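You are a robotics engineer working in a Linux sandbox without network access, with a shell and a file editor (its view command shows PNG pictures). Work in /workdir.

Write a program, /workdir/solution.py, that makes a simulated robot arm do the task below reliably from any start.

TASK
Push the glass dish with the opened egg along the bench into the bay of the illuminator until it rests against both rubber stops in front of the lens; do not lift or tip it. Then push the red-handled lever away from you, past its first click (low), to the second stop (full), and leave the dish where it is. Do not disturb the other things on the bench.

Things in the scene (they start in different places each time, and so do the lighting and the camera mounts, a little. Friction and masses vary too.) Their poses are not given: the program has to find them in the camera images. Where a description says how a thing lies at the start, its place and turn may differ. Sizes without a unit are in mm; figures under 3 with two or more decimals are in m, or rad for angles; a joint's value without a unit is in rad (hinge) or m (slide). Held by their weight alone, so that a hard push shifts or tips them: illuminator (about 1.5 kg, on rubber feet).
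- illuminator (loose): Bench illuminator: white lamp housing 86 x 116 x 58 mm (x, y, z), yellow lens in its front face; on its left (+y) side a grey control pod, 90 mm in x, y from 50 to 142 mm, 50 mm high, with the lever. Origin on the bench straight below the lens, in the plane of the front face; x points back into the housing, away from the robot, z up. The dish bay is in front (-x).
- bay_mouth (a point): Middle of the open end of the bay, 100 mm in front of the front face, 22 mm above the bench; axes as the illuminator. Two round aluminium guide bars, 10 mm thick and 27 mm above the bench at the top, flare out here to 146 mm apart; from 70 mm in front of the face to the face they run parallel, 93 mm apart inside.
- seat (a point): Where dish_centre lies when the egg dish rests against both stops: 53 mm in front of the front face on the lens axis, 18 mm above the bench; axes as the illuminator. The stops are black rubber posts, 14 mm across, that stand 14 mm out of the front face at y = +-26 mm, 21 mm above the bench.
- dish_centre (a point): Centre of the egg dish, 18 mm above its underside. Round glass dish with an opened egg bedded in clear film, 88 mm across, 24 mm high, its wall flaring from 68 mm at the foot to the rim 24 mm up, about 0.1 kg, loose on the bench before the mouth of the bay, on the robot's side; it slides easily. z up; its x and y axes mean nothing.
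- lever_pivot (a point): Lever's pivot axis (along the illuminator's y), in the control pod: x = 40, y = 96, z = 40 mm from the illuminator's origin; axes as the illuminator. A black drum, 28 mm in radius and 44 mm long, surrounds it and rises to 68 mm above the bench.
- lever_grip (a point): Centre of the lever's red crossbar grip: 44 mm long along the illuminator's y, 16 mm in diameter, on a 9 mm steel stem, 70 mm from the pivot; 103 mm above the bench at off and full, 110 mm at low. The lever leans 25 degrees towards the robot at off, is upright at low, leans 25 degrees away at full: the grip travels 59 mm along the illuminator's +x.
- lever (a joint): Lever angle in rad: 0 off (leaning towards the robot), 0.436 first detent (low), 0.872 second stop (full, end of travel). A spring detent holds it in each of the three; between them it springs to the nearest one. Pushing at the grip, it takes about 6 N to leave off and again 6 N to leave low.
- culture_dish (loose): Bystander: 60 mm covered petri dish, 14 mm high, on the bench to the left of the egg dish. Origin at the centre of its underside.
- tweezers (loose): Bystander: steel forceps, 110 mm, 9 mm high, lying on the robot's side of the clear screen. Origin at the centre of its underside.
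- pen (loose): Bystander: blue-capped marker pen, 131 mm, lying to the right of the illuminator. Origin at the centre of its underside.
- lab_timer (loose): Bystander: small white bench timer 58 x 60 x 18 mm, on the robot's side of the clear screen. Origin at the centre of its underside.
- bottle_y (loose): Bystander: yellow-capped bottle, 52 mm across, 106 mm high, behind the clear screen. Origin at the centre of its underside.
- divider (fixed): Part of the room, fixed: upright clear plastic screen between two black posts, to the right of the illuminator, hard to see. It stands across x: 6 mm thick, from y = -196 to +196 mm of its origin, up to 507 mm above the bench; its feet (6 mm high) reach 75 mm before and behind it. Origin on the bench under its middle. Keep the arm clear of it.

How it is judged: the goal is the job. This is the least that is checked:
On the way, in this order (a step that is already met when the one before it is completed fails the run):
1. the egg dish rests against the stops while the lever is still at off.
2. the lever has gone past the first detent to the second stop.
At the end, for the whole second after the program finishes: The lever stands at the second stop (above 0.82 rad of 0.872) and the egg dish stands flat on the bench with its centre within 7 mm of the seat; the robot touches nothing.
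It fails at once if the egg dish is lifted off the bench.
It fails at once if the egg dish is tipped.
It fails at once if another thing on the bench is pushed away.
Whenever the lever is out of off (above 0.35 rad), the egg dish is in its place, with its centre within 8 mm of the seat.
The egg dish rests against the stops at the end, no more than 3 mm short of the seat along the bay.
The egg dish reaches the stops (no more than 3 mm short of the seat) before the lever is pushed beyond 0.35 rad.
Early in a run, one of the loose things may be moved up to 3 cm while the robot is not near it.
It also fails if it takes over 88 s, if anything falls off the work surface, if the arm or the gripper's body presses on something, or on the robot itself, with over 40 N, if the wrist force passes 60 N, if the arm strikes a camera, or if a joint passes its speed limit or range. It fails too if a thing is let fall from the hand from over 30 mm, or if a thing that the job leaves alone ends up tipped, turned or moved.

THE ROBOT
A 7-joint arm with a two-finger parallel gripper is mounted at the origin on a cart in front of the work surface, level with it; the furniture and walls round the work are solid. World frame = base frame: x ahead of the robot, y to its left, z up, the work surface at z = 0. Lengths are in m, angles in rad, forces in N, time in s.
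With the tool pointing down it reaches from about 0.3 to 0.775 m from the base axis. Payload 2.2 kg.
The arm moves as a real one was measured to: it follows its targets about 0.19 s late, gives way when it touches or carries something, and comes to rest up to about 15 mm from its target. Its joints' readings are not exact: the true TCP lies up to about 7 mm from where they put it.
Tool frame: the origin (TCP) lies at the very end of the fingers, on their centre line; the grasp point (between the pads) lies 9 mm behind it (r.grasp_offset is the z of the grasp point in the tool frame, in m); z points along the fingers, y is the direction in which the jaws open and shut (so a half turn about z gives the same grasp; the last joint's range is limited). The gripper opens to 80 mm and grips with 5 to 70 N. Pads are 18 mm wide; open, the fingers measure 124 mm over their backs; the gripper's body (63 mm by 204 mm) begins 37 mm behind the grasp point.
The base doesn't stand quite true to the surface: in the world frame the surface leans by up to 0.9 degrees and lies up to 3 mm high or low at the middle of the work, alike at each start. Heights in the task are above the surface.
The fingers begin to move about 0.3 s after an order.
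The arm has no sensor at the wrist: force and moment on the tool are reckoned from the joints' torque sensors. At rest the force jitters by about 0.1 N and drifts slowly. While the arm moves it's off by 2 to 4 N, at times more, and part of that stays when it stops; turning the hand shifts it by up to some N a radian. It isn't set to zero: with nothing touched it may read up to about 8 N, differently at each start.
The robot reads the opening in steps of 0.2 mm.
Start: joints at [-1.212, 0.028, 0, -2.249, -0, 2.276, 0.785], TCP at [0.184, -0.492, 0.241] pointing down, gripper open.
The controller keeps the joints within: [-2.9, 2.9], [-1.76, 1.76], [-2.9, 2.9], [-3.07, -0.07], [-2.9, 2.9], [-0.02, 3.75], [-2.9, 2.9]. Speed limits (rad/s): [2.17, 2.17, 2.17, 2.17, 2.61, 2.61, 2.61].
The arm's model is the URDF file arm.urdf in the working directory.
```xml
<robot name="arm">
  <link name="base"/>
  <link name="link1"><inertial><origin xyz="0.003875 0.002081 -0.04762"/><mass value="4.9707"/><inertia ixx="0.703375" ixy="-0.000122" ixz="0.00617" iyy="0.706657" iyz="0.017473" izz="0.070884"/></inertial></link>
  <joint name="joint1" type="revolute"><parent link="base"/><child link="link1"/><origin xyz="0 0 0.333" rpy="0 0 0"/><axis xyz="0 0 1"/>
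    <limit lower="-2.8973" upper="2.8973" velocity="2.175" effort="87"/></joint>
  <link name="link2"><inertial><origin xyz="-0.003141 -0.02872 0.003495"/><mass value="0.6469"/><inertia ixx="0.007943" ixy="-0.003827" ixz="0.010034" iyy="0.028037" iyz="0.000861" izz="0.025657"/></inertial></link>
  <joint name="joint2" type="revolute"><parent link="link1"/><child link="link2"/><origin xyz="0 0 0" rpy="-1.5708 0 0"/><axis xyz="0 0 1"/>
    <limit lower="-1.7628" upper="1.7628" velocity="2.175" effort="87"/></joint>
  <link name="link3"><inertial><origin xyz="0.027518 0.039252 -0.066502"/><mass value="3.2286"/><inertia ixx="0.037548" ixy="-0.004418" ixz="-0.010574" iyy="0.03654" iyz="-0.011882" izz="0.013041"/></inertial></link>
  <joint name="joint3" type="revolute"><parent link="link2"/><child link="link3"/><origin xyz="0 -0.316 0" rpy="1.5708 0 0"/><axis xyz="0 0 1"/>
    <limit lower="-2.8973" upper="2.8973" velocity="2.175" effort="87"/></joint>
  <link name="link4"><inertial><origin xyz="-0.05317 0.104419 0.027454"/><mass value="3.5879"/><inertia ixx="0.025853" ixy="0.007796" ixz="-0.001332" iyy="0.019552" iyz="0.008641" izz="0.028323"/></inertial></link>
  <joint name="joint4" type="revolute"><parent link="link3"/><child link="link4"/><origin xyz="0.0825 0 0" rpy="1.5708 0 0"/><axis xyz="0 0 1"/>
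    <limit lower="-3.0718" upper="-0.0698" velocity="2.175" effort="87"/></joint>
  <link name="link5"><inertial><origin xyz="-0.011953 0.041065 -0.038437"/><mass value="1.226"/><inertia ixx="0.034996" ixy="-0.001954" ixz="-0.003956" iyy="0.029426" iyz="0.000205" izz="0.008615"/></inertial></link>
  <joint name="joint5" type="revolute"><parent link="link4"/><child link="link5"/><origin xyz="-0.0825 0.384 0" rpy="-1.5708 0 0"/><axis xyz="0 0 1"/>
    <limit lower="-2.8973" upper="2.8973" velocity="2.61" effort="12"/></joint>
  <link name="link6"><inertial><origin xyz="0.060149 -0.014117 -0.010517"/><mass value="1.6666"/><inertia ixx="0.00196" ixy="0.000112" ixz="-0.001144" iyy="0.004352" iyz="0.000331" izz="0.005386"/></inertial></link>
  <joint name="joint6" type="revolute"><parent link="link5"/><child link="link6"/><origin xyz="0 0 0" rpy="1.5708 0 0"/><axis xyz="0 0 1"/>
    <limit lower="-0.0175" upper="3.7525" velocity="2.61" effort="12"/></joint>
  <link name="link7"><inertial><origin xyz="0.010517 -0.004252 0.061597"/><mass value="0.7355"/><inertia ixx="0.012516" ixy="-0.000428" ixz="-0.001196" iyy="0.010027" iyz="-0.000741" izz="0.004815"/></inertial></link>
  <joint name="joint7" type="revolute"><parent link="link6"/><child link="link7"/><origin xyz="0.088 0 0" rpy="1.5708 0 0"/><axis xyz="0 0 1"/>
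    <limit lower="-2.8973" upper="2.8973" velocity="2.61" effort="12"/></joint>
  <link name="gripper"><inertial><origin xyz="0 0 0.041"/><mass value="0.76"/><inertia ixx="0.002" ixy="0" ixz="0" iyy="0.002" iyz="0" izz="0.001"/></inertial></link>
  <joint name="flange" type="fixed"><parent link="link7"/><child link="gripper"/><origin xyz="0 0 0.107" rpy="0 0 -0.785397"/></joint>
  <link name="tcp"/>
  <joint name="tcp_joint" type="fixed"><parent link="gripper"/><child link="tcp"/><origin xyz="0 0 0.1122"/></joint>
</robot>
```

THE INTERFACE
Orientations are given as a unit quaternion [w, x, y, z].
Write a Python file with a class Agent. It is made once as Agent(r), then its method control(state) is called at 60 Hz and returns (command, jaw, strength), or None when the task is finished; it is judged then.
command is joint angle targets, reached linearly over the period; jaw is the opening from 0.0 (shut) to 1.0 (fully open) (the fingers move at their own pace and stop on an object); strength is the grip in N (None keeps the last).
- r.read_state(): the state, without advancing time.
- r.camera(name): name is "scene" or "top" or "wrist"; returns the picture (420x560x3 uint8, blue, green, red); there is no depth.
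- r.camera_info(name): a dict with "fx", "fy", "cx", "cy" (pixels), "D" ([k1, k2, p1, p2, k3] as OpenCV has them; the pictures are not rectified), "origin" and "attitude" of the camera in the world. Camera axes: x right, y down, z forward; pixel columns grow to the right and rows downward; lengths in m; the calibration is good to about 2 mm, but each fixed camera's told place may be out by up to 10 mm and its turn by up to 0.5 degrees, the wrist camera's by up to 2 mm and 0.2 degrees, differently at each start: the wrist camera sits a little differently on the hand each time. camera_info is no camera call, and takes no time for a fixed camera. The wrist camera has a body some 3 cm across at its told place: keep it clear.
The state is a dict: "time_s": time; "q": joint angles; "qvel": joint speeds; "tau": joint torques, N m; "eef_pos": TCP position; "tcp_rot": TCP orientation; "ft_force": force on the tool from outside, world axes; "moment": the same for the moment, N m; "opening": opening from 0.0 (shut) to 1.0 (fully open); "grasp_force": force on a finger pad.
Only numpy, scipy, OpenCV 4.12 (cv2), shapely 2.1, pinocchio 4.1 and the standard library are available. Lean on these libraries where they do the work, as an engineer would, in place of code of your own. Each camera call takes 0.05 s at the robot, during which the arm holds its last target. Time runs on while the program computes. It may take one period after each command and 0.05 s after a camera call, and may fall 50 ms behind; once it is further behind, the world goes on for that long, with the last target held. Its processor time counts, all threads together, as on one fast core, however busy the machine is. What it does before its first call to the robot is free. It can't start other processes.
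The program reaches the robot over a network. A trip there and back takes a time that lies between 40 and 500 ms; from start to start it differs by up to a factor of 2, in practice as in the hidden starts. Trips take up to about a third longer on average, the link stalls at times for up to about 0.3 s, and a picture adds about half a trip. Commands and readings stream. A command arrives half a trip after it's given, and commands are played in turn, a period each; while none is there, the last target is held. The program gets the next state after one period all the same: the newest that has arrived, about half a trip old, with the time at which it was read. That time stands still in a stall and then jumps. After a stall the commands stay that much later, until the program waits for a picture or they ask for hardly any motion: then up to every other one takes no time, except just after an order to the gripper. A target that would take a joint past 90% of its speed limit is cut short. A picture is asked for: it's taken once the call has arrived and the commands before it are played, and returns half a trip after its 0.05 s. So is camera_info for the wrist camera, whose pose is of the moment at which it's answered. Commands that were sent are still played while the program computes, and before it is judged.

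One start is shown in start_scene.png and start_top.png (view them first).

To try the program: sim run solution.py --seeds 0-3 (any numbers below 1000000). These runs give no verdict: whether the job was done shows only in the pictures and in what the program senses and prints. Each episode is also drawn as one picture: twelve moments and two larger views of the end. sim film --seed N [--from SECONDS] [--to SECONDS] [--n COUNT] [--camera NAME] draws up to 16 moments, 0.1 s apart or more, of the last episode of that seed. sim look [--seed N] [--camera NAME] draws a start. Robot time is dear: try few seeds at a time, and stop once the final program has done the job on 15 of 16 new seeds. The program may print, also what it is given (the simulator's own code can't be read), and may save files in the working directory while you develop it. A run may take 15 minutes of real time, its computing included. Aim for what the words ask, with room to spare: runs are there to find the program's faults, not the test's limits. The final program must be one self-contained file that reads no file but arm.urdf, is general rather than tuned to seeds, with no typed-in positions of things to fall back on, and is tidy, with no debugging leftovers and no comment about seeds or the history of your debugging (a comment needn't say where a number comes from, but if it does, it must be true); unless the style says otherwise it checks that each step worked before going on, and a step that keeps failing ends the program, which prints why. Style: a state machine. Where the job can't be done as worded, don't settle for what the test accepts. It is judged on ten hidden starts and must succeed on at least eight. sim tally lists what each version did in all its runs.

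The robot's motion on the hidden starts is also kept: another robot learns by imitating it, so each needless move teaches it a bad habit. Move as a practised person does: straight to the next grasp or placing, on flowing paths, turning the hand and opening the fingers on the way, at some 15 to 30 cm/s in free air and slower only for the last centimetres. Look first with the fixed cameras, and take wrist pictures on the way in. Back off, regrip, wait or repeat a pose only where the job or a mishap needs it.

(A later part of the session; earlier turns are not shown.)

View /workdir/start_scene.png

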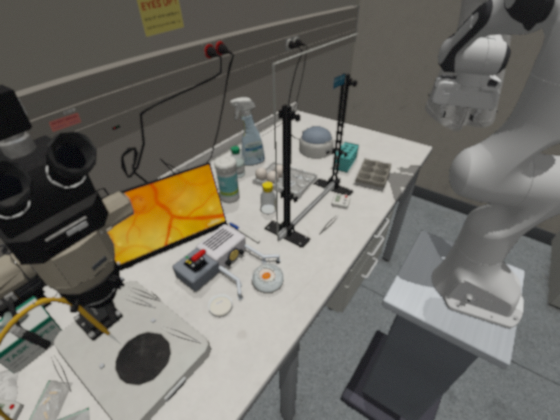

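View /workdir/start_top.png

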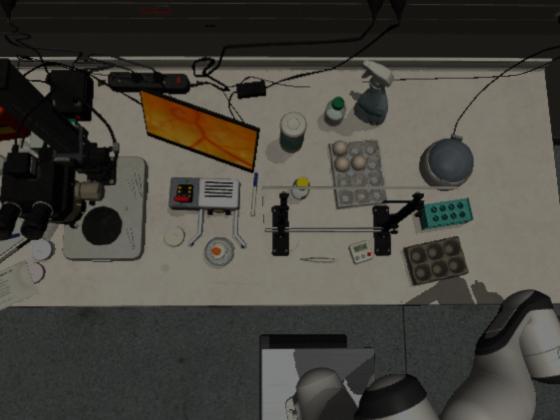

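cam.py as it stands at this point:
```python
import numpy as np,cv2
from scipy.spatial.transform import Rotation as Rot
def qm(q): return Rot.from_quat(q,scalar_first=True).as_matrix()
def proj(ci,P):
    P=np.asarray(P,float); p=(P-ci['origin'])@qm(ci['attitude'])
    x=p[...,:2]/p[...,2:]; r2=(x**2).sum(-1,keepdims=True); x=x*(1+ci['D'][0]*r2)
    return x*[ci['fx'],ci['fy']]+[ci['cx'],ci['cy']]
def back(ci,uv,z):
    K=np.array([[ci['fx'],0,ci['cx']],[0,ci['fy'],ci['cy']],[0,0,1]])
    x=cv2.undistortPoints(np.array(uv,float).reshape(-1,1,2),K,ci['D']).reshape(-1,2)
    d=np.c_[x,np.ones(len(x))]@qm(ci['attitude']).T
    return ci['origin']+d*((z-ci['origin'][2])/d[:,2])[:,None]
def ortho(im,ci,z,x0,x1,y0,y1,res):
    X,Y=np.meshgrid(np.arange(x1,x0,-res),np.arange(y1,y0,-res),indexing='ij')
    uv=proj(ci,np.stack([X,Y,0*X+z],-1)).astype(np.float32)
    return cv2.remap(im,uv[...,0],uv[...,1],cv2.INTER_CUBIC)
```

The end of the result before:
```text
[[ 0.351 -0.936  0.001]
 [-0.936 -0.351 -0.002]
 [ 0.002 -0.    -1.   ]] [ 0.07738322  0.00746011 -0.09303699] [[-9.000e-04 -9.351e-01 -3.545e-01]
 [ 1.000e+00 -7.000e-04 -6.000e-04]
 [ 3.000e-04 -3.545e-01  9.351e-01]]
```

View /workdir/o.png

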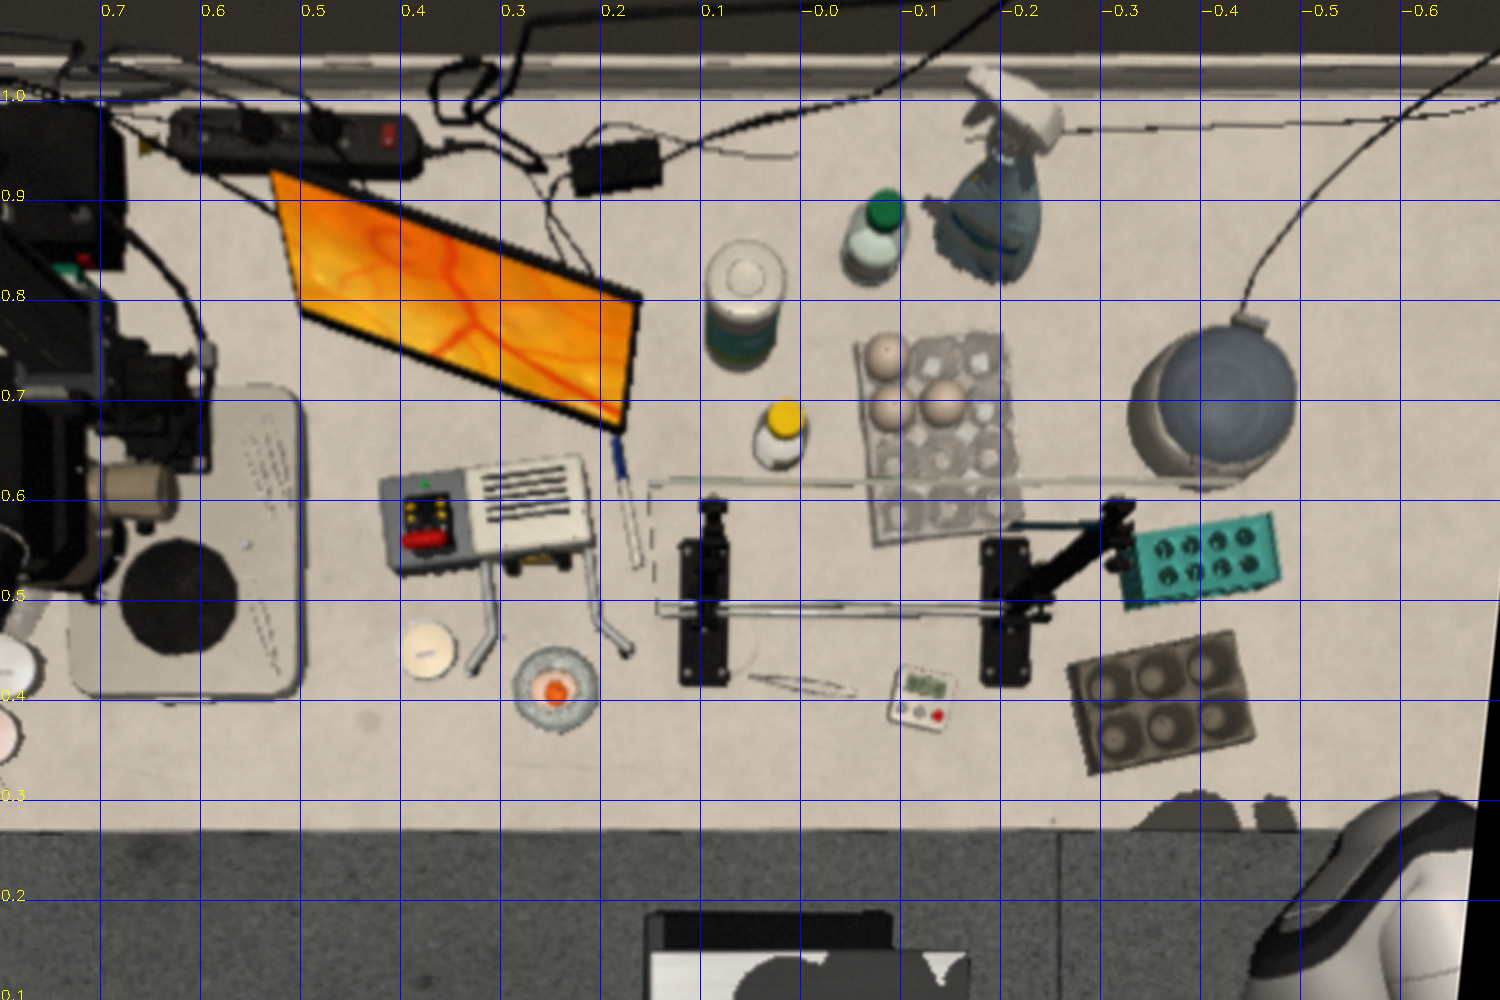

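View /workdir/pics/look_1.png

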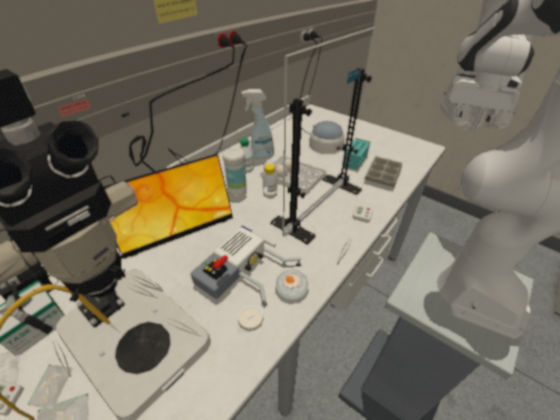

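```bash
cd /workdir; cat > probe2.py <<'E'
import numpy as np, cv2, pickle, os, pinocchio as pin
from scipy.spatial.transform import Rotation as Rot, Slerp
def qm(q): return Rot.from_quat(q,scalar_first=True).as_matrix()
def back(ci,uv,z):
    K=np.array([[ci['fx'],0,ci['cx']],[0,ci['fy'],ci['cy']],[0,0,1]])
    x=cv2.undistortPoints(np.array(uv,float).reshape(-1,1,2),K,ci['D']).reshape(-1,2)
    d=np.c_[x,np.ones(len(x))]@qm(ci['attitude']).T
    return ci['origin']+d*((z-ci['origin'][2])/d[:,2])[:,None]
def hand(yaw,pitch): return Rot.from_euler('ZYX',[yaw,-pitch,np.pi]).as_matrix()
class Agent:
    def __init__(s,r):
        s.r=r; s.m=pin.buildModelFromUrdf('arm.urdf'); s.d=s.m.createData(); s.f=s.m.getFrameId('tcp')
        s.log=[];s.pics=[]; s.g=s.run(); s.jaw=.45
    def ik(s,p,R):
        q=s.q.copy()
        for i in range(3):
            J=pin.computeFrameJacobian(s.m,s.d,q,s.f,pin.LOCAL_WORLD_ALIGNED); pin.framesForwardKinematics(s.m,s.d,q);M=s.d.oMf[s.f]
            e=np.r_[p-M.translation,pin.log3(R@M.rotation.T)]; k=[0,1,3,4,5,6]
            q[k]+=np.linalg.solve(J[:,k],e)
        s.q=q; s.p=p
        return q
    def move(s,pts,yaw,pitch,T):
        P=np.array([s.p]+list(pts)); n=int(T*60); a0=s.a.copy(); a1=np.array([yaw,pitch])
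        for i in range(1,n+1):
            u=i/n; u=u**3*(10-15*u+6*u*u); Q=P
            while len(Q)>1: Q=Q[:-1]*(1-u)+Q[1:]*u
            s.a=a0+(a1-a0)*u
            yield s.ik(Q[0],hand(*s.a))
    def hold(s,T):
        for i in range(int(T*60)): yield s.q
    def pic(s,n='wrist'):
        t0=s.st['time_s'];im=s.r.camera(n); st=s.r.read_state(); ci=s.r.camera_info(n); s.pics.append((n,im,ci,st)); print(n,t0,st['time_s'],s.r.read_state()['time_s'],(st['eef_pos']-s.p).round(4))
        return im,ci
    def run(s):
        s.q=s.st['q'].copy(); s.p=s.st['eef_pos'].copy(); R=qm(s.st['tcp_rot']); s.a=np.array([np.arctan2(R[1,0],R[0,0]),0])
        im,ci=s.pic('top'); s.pic('scene'); s.pic()
        h=cv2.cvtColor(im,cv2.COLOR_BGR2HSV); m=((h[...,0]>4)&(h[...,0]<22)&(h[...,1]>170)).astype(np.uint8); m[:225]=0;m[290:]=0;m[:,:190]=0;m[:,260:]=0
        v,u=np.nonzero(m); D=back(ci,[u.mean(),v.mean()],.02)[0]; print(D)
        L=np.r_[D[0]-.06,D[1],.2]
        yield from s.move([[.33,-.3,.25],[.33,0,.25],L],0,.4,4)
        yield from s.hold(1); s.pic(); s.pic('top')
        yield from s.move([np.r_[D[0]-.07,D[1],.12]],0,.2,1); yield from s.hold(1); s.pic()
        yield from s.move([np.r_[D[0]-.08,D[1],.05]],0,0,1); yield from s.hold(1); s.pic()
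        yield from s.move([np.r_[D[0]-.02,D[1]+.02,.05]],0,0,2); yield from s.hold(1); s.pic()
        yield from s.move([[D[0],D[1]+.03,.2],np.r_[D[0]+.1,D[1]+.08,.17]],0,0,2); yield from s.hold(1); s.pic()
        k=len([f for f in os.listdir('/workdir/d') if f.startswith('q')])
        pickle.dump((s.pics,s.log),open(f'/workdir/d/q{k}_{os.getpid()}.pkl','wb'))
    def control(s,st):
        s.st=st
        q=next(s.g,None)
        if q is None: return None
        s.log.append((st,q.copy(),s.p.copy()))
        return q,s.jaw,None
E
sim run probe2.py --seeds 4-5; sim run probe2.py --seeds 0; ls d pics; python -c "import matplotlib"
```

```text
seed 4: ran (22.79 s)
  peaks (forces smoothed over 0.04 s; joint_speed as a share of its limit): {'wrist_N': 2.71, 'joint_speed': 0.55}
  printed:
    top 0.0 0.3333 0.3333 [-0.  0. -0.]
    scene 0.0 0.9333 0.9333 [-0. -0.  0.]
    wrist 0.0 1.4583 1.75 [-0.  0. -0.]
    [0.37818047 0.26081676 0.02      ]
    wrist 6.7583 7.3083 7.6083 [-0.0005 -0.0053  0.0014]
    top 6.7583 8.0917 8.0917 [-0.0005 -0.0053  0.0014]
    wrist 10.075 10.5833 10.8917 [-0.0024 -0.0022  0.0013]
    wrist 12.85 13.3667 13.6417 [-0.0001 -0.0048  0.0022]
    wrist 16.625 17.1917 17.5583 [-0.0011  0.      0.0023]
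    wrist 20.55 21.0417 21.3583 [ 0.     -0.0015  0.0007]
seed 5: ran (21.94 s)
  peaks (forces smoothed over 0.04 s; joint_speed as a share of its limit): {'wrist_N': 0.73, 'joint_speed': 0.57}
  printed:
    top 0.0 0.4583 0.4583 [ 0. -0.  0.]
    scene 0.0 0.8917 0.8917 [ 0. -0.  0.]
    wrist 0.0 1.3333 1.575 [-0. -0.  0.]
    [0.36613483 0.28886521 0.02      ]
    wrist 6.5333 7.0667 7.2917 [-0.0004 -0.0055  0.0015]
    top 6.5333 7.725 7.725 [-0.0004 -0.0055  0.0015]
    wrist 9.7417 10.1917 10.4333 [-0.0021 -0.0027  0.0014]
    wrist 12.4333 12.925 13.175 [ 0.0004 -0.0052  0.0023]
    wrist 16.175 16.5667 16.8417 [-0.0011 -0.0004  0.0024]
    wrist 19.8333 20.25 20.5 [ 0.0002 -0.0018  0.0007]
seed 4 drawn, picture: /workdir/pics/film_8_4.png
seed 5 drawn, picture: /workdir/pics/film_8_5.png
2 run
seed 0: ran (24.06 s)
  peaks (forces smoothed over 0.04 s; joint_speed as a share of its limit): {'wrist_N': 1.12, 'joint_speed': 0.58}
  printed:
    top 0.0 0.4083 0.4083 [ 0. -0.  0.]
    scene 0.0 1.0333 1.0333 [-0. -0.  0.]
    wrist 0.0 1.625 2.0167 [-0. -0.  0.]
    [0.42299323 0.32900058 0.02      ]
    wrist 6.9667 7.5583 7.9333 [-0.001  -0.0055  0.0018]
    top 6.9667 8.5583 8.5583 [-0.001  -0.0055  0.0018]
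    wrist 10.525 11.1083 11.5083 [-0.0014 -0.0039  0.0017]
    wrist 13.5417 14.1333 14.5083 [ 0.     -0.005   0.0025]
    wrist 17.4917 18.0833 18.4833 [-0.0008 -0.0011  0.0025]
    wrist 21.475 22.075 22.525 [ 0.0001 -0.0024  0.0012]
seed 0 drawn, picture: /workdir/pics/film_9_0.png
1 run
d:
p0_908.pkl
p1_904.pkl
p2_905.pkl
p3_906.pkl
p4_945.pkl
p5_942.pkl
q0_1058.pkl
q1_1057.pkl
q2_1091.pkl

pics:
film_8_4.png
film_8_5.png
film_9_0.png
look_1.png
Traceback (most recent call last):
  File "<string>", line 1, in <module>
    import matplotlib
ModuleNotFoundError: No module named 'matplotlib'
```

```bash
cd /workdir; cat > v3.py <<'E'
import pickle,glob
from cam import *
rows=[]
for f in sorted(glob.glob('d/q*.pkl')):
    pics,log=pickle.load(open(f,'rb'))
    rows.append([p[1] for p in pics[3:]])
cv2.imwrite('w.png',np.vstack([np.hstack([r[0],r[2],r[5]]) for r in rows]))
cv2.imwrite('w2.png',cv2.resize(rows[0][0],None,fx=2.5,fy=2.5,interpolation=cv2.INTER_CUBIC))
pics,log=pickle.load(open(sorted(glob.glob('d/q*.pkl'))[0],'rb'))
np.set_printoptions(precision=1,suppress=True,linewidth=200)
for st,q,p in log[::12]: print('%.2f'%st['time_s'],p*1e3,(st['eef_pos']-p)*1e3,(st['q']-q)*1e3,st['ft_force'])
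E
python v3.py
```

View /workdir/w.png

View /workdir/w2.png

View /workdir/pics/film_8_4.png

```text
0.00 [ 184.6 -491.9  242. ] [-0. -0. -0.] [ 0.  -0.8  0.  -1.4  0.   2.3 -0. ] [ 0.1 -3.5 -0.9]
1.76 [ 185.3 -491.   242. ] [-0.6 -0.8 -0. ] [-1.7  1.1 -0.   1.   0.   1.2  0.1] [-0.1 -3.7 -0.9]
1.95 [ 188.8 -486.3  242.2] [-4.1 -5.6 -0.2] [-11.2  11.6   0.   14.5   0.   -5.    0.4] [-0.2 -3.7 -1. ]
2.16 [ 196.8 -475.1  242.7] [-11.8 -16.7  -0.7] [-33.5  36.4   0.6  46.   -0.  -19.4   1.2] [-0.3 -3.9 -1.6]
2.27 [ 209.7 -455.5  243.4] [-23.9 -35.9  -1.4] [-71.   79.3   1.1  99.3  -0.1 -42.9   1.8] [-0.9 -3.3 -1. ]
2.55 [ 226.8 -426.1  244.2] [-33.5 -61.3  -2.8] [-113.5  140.9    2.   172.3   -0.1  -74.5    0.9] [-1.6 -5.  -0.2]
2.75 [ 246.4 -386.1  245.2] [-45.  -92.   -4.3] [-172.3  212.5    2.8  252.2    0.3 -110.5   -4.8] [-1.1 -5.7 -1.2]
2.94 [ 266.3 -335.5  245.8] [ -51.5 -125.3   -4.8] [-239.3  284.8    4.1  322.7    2.7 -129.7  -21.4] [ 0.8 -6.2 -1.3]
3.15 [ 284.4 -274.9  245.8] [ -49.1 -155.3   -4.3] [-310.2  349.     6.5  369.6   10.3 -127.9  -59.4] [ 0.3 -6.6 -0.7]
3.33 [ 299.1 -206.   244.8] [ -44.9 -189.2   -2.8] [-409.6  415.7    8.3  407.8   29.4 -115.6 -133.3] [-0.9 -6.2 -1.3]
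3.52 [ 309.5 -131.5  242.5] [ -33.6 -213.2    0.1] [-516.8  445.1   10.6  401.8   67.6  -88.3 -245.8] [-1.3 -5.5 -0.9]
3.78 [315.6 -54.8 238.6] [ -14.1 -207.9    4.2] [-583.2  376.6   15.6  318.1  130.4  -62.1 -369.9] [-0.9 -6.7 -0.8]
3.95 [317.8  20.3 233.4] [  -4.5 -222.7    9.2] [-686.4  273.3   19.   245.4  205.5  -79.5 -511.7] [-2.1 -5.9 -1. ]
4.17 [317.3  90.3 227. ] [   4.8 -209.5   14.2] [-675.2   65.8   21.7  114.4  267.4 -120.6 -580.4] [-1.2 -5.8 -0.3]
4.37 [315.2 151.9 220.1] [   9.2 -193.5   18.5] [-599.8 -135.4   21.9  -11.3  312.8 -156.  -585.8] [-0.5 -6.2 -1. ]
4.58 [312.4 202.7 213.4] [   9.6 -163.5   21.3] [-455.7 -270.5   21.9 -112.2  316.2 -152.9 -507.3] [ 0.2 -6.7 -1. ]
4.78 [309.8 241.3 207.8] [   5.4 -138.1   23.1] [-337.1 -327.4   21.9 -173.4  292.8 -123.3 -416.7] [-0.8 -6.4 -1.1]
4.94 [307.9 267.5 203.6] [   1.  -116.7   22.1] [-253.1 -320.7   21.3 -194.1  252.9  -90.3 -332.6] [-1.9 -6.3 -0.7]
5.12 [306.7 282.3 201.1] [ -0.7 -87.   19.8] [-171.9 -257.4   19.2 -166.2  189.7  -61.7 -235.9] [-1.7 -6.5 -2. ]
5.36 [306.2 288.1 200.1] [ -1.7 -49.2  13.3] [ -91.7 -152.5   17.9 -101.7  111.5  -38.1 -132.2] [-1.  -6.9 -1.6]
5.57 [306.1 288.9 200. ] [ -2.  -24.4   7.3] [-45.8 -78.3  17.1 -51.5  62.7 -27.2 -72.1] [-1.6 -7.4 -2.2]
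5.75 [306.1 288.9 200. ] [ -1.8 -11.7   3.8] [-23.8 -38.3  16.2 -23.1  38.7 -23.  -44. ] [-1.  -7.2 -1.1]
5.98 [306.1 288.9 200. ] [-1.  -5.8  1.8] [-14.2 -17.1  14.9  -7.7  27.5 -21.5 -32.3] [-1.8 -6.2 -0.9]
6.17 [306.1 288.9 200. ] [-0.5 -5.4  1.5] [-13.7 -14.3  14.1  -5.5  25.8 -21.3 -31.7] [-1.6 -6.5 -1.1]
6.37 [306.1 288.9 200. ] [-0.4 -5.5  1.5] [-13.7 -14.3  13.8  -5.5  25.5 -21.3 -31.7] [-1.7 -6.4 -1.2]
6.53 [306.1 288.9 200. ] [-0.4 -5.5  1.5] [-13.7 -14.3  13.8  -5.5  25.4 -21.3 -31.7] [-1.7 -6.3 -1.2]
7.94 [305.4 288.9 194.3] [ 0.3 -5.5  7.2] [-10.7 -30.5  13.8  -5.8  13.7 -32.  -22.5] [-1.7 -6.4 -1.3]
8.10 [302.7 288.9 172.3] [ 3.1 -5.5 29.3] [ -0.6 -95.4  13.8  -9.  -35.1 -72.7  17.1] [-1.7 -6.3 -1.4]
8.32 [299.  288.9 143.1] [ 6.7 -5.4 58.1] [   9.1 -185.    13.7  -17.9 -113.6 -123.1   83.9] [-1.7 -6.3 -0.8]
8.54 [296.6 288.9 123.7] [ 8.1 -4.9 70.9] [  12.1 -228.4   10.5  -26.7 -179.1 -140.4  140.8] [-1.6 -5.   0.5]
8.75 [296.1 288.9 120. ] [ 3.6 -3.7 53.5] [  12.3 -180.9    5.7  -28.7 -157.6 -106.5  138. ] [-2.5 -5.8  0.1]
8.95 [296.1 288.9 120. ] [-2.8 -4.4 24.9] [  8.6 -97.7   2.2 -26.8 -84.9 -56.5  80.9] [-2.1 -5.6 -1.1]
9.14 [296.1 288.9 120. ] [-4.  -4.6  6.4] [  4.3 -35.    0.7 -14.8 -36.4 -28.6  38.1] [-0.5 -5.5  0.6]
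9.28 [296.1 288.9 120. ] [-3.1 -3.7  1.6] [  3.6 -15.    0.6  -6.4 -25.9 -23.8  28.9] [-1.1 -6.   1.3]
9.55 [296.1 288.9 120. ] [-2.1 -2.8  1.4] [  3.6 -11.3   0.6  -2.4 -23.3 -23.7  26.6] [-1.8 -6.8  0.8]
9.74 [296.1 288.9 120. ] [-2.1 -2.7  1.4] [  3.6 -11.3   0.6  -2.4 -23.3 -23.7  26.6] [-1.7 -7.   0.9]
10.64 [295.4 288.9 115. ] [-1.4 -2.7  6.4] [  2.9 -27.6   0.6  -5.2 -49.3 -30.4  49.2] [-1.7 -6.9  0.7]
10.85 [292.7 288.9  95.7] [ 1.4 -2.7 25.7] [  -3.2  -91.     0.6  -18.2 -162.8  -53.   147.2] [-1.5 -6.8  1. ]
11.05 [289.  288.9  70.2] [ 4.8 -3.1 49.8] [ -20.3 -172.3    0.6  -42.2 -329.1  -71.1  289.8] [-0.8 -6.4  1.2]
11.24 [286.6 288.9  53.2] [ 4.9 -5.1 55.7] [ -36.3 -197.9    0.6  -64.3 -385.5  -58.1  335.9] [-0.1 -6.   1.1]
11.44 [286.1 288.9  50. ] [ 2.2 -8.1 36.4] [ -35.  -137.4    0.6  -57.  -249.1  -34.8  213.9] [-0.  -5.7  1.2]
11.64 [286.1 288.9  50. ] [-0.2 -7.8 14.4] [-20.8 -60.5   0.6 -29.5 -94.5 -24.7  79.2] [-1.6 -6.1  1.3]
11.84 [286.1 288.9  50. ] [-0.4 -6.2  3.5] [-13.4 -19.1   0.6  -9.2 -36.9 -21.6  29.1] [-1.8 -6.3 -0.1]
12.03 [286.1 288.9  50. ] [ 0.2 -5.3  2.2] [-12.5 -12.8   0.6  -4.4 -29.7 -21.6  23. ] [-1.1 -6.1  0.3]
12.21 [286.1 288.9  50. ] [ 0.4 -5.2  2.3] [-12.4 -12.8   0.6  -3.9 -28.8 -21.6  22.2] [-1.  -6.4 -0.4]
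12.43 [286.1 288.9  50. ] [ 0.4 -5.2  2.3] [-12.4 -12.8   0.6  -3.9 -28.7 -21.6  22.2] [-1.1 -6.4 -0.4]
13.38 [286.8 289.1  50. ] [-0.3 -5.4  2.3] [-11.7 -13.8   0.6  -5.8 -28.7 -20.7  22.9] [-1.1 -6.5 -0.4]
13.52 [290.  290.2  50. ] [-3.5 -6.4  2.3] [ -7.9 -18.9   0.6 -15.3 -28.7 -16.2  26.7] [-1.1 -6.4 -0.3]
13.77 [296.6 292.4  50. ] [-10.   -8.6   2.4] [ -0.5 -29.2   0.6 -34.6 -28.6  -7.1  34. ] [-1.  -6.5 -0.7]
13.97 [306.1 295.5  50. ] [-18.3 -10.6   3.1] [  9.9 -44.2   0.6 -60.  -27.8   6.2  42.9] [-1.4 -6.8  0.3]
14.18 [317.1 299.2  50. ] [-25.7 -10.7   4.1] [ 21.3 -57.3   0.6 -82.4 -25.6  21.9  50.8] [-1.8 -6.1 -1.1]
14.38 [327.9 302.8  50. ] [-29.   -9.7   4.5] [ 28.8 -62.3  -0.4 -94.5 -24.   37.6  54.3] [-2.4 -6.1 -1.5]
14.57 [337.  305.8  50. ] [-27.3  -9.1   4.4] [ 26.8 -60.2  -1.2 -96.1 -23.9  50.8  51.7] [-2.6 -5.7 -1.4]
14.78 [343.  307.8  50. ] [-21.3  -7.5   4. ] [ 19.8 -50.1  -1.5 -81.4 -23.9  49.5  44.8] [-2.6 -7.5 -0. ]
14.97 [345.7 308.7  50. ] [-14.5  -5.3   3.9] [ 13.1 -38.7  -1.5 -60.9 -23.9  40.5  38.2] [-2.9 -6.   0.6]
15.11 [346.1 308.9  50. ] [-9.1 -3.4  3.7] [  8.2 -28.9  -1.5 -43.6 -23.9  33.   33.2] [-3.  -6.4 -1.2]
15.26 [346.1 308.9  50. ] [-4.6 -1.9  3.3] [  4.3 -20.2  -1.5 -29.2 -23.9  27.1  29.2] [-2.9 -5.4 -0.6]
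15.57 [346.1 308.9  50. ] [-1.1 -0.4  2.5] [  1.6 -11.4  -1.5 -16.8 -23.9  23.   26.4] [-1.8 -6.1 -1.3]
15.74 [346.1 308.9  50. ] [-1.1 -0.4  2.4] [  1.6 -10.7  -1.5 -16.3 -23.9  23.   26.3] [-2.1 -6.3 -1.3]
15.97 [346.1 308.9  50. ] [-1.1 -0.4  2.3] [  1.6 -10.7  -1.5 -16.3 -23.9  23.   26.3] [-1.9 -6.3 -0.9]
16.18 [346.1 308.9  50. ] [-1.1 -0.4  2.3] [  1.6 -10.7  -1.5 -16.3 -23.9  23.   26.3] [-2.2 -6.3 -1.2]
17.03 [346.6 309.1  53.2] [-1.5 -0.6 -0.8] [  1.9  -2.1  -1.5 -16.1 -23.9  31.4  26.6] [-2.1 -6.3 -1.1]
17.26 [349.  310.3  68.6] [ -4.   -1.8 -16.3] [  3.4  37.7  -1.5 -17.8 -24.   72.9  28.2] [-2.  -6.2 -1. ]
17.43 [355.5 313.6  96.8] [-10.2  -4.8 -44.2] [  7.4 102.1  -1.5 -31.7 -24.1 150.1  32.2] [-2.5 -6.3 -1.1]
17.62 [368.2 319.9 129.7] [-21.   -9.8 -75.1] [ 14.5 154.1  -1.5 -68.6 -24.2 234.8  39.3] [-2.3 -6.4 -2.8]
17.85 [388.  329.8 156.8] [-34.1 -16.  -83.7] [  22.5  126.2   -1.5 -127.6  -24.2  259.1   47.1] [-0.7 -6.5 -4. ]
18.04 [412.9 342.2 171.6] [-48.5 -23.2 -66.7] [  29.8   26.8   -1.5 -197.8  -24.2  229.7   53.8] [-2.  -7.4 -2. ]
18.18 [437.5 354.6 175. ] [-63.5 -31.  -45.7] [  35.5  -72.9   -1.5 -264.4  -24.2  199.5   58.9] [-2.6 -5.8 -1.4]
18.45 [456.  363.8 172.6] [-55.2 -28.6  -5. ] [  27.7 -148.6   -1.5 -239.7  -24.1  107.8   50. ] [-1.1 -6.2 -2.1]
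18.65 [464.8 368.2 170.4] [-41.9 -23.3  11.3] [  19.  -148.6   -1.5 -192.4  -23.9   67.    40.7] [-3.1 -7.1 -0.3]
18.82 [466.1 368.9 170. ] [-25.1 -15.4  11.8] [  11.1 -104.1   -1.5 -127.2  -23.7   46.9   32.6] [-2.1 -7.  -0.6]
19.05 [466.1 368.9 170. ] [-7.1 -6.3  4.3] [  4.  -39.4  -1.5 -52.7 -23.7  33.2  25.4] [-2.3 -6.6  0. ]
19.25 [466.1 368.9 170. ] [-1.  -2.7  0.5] [  2.4 -14.2  -1.5 -25.1 -23.7  28.5  23.7] [-2.7 -5.4  0.6]
19.43 [466.1 368.9 170. ] [-0.  -1.9  0.4] [  2.4 -10.7  -1.5 -20.  -23.7  26.5  23.6] [-1.4 -6.2  0.3]
19.57 [466.1 368.9 170. ] [ 0.2 -1.8  0.7] [  2.4 -10.7  -1.5 -19.2 -23.7  25.8  23.6] [-0.8 -6.6  0.4]
```

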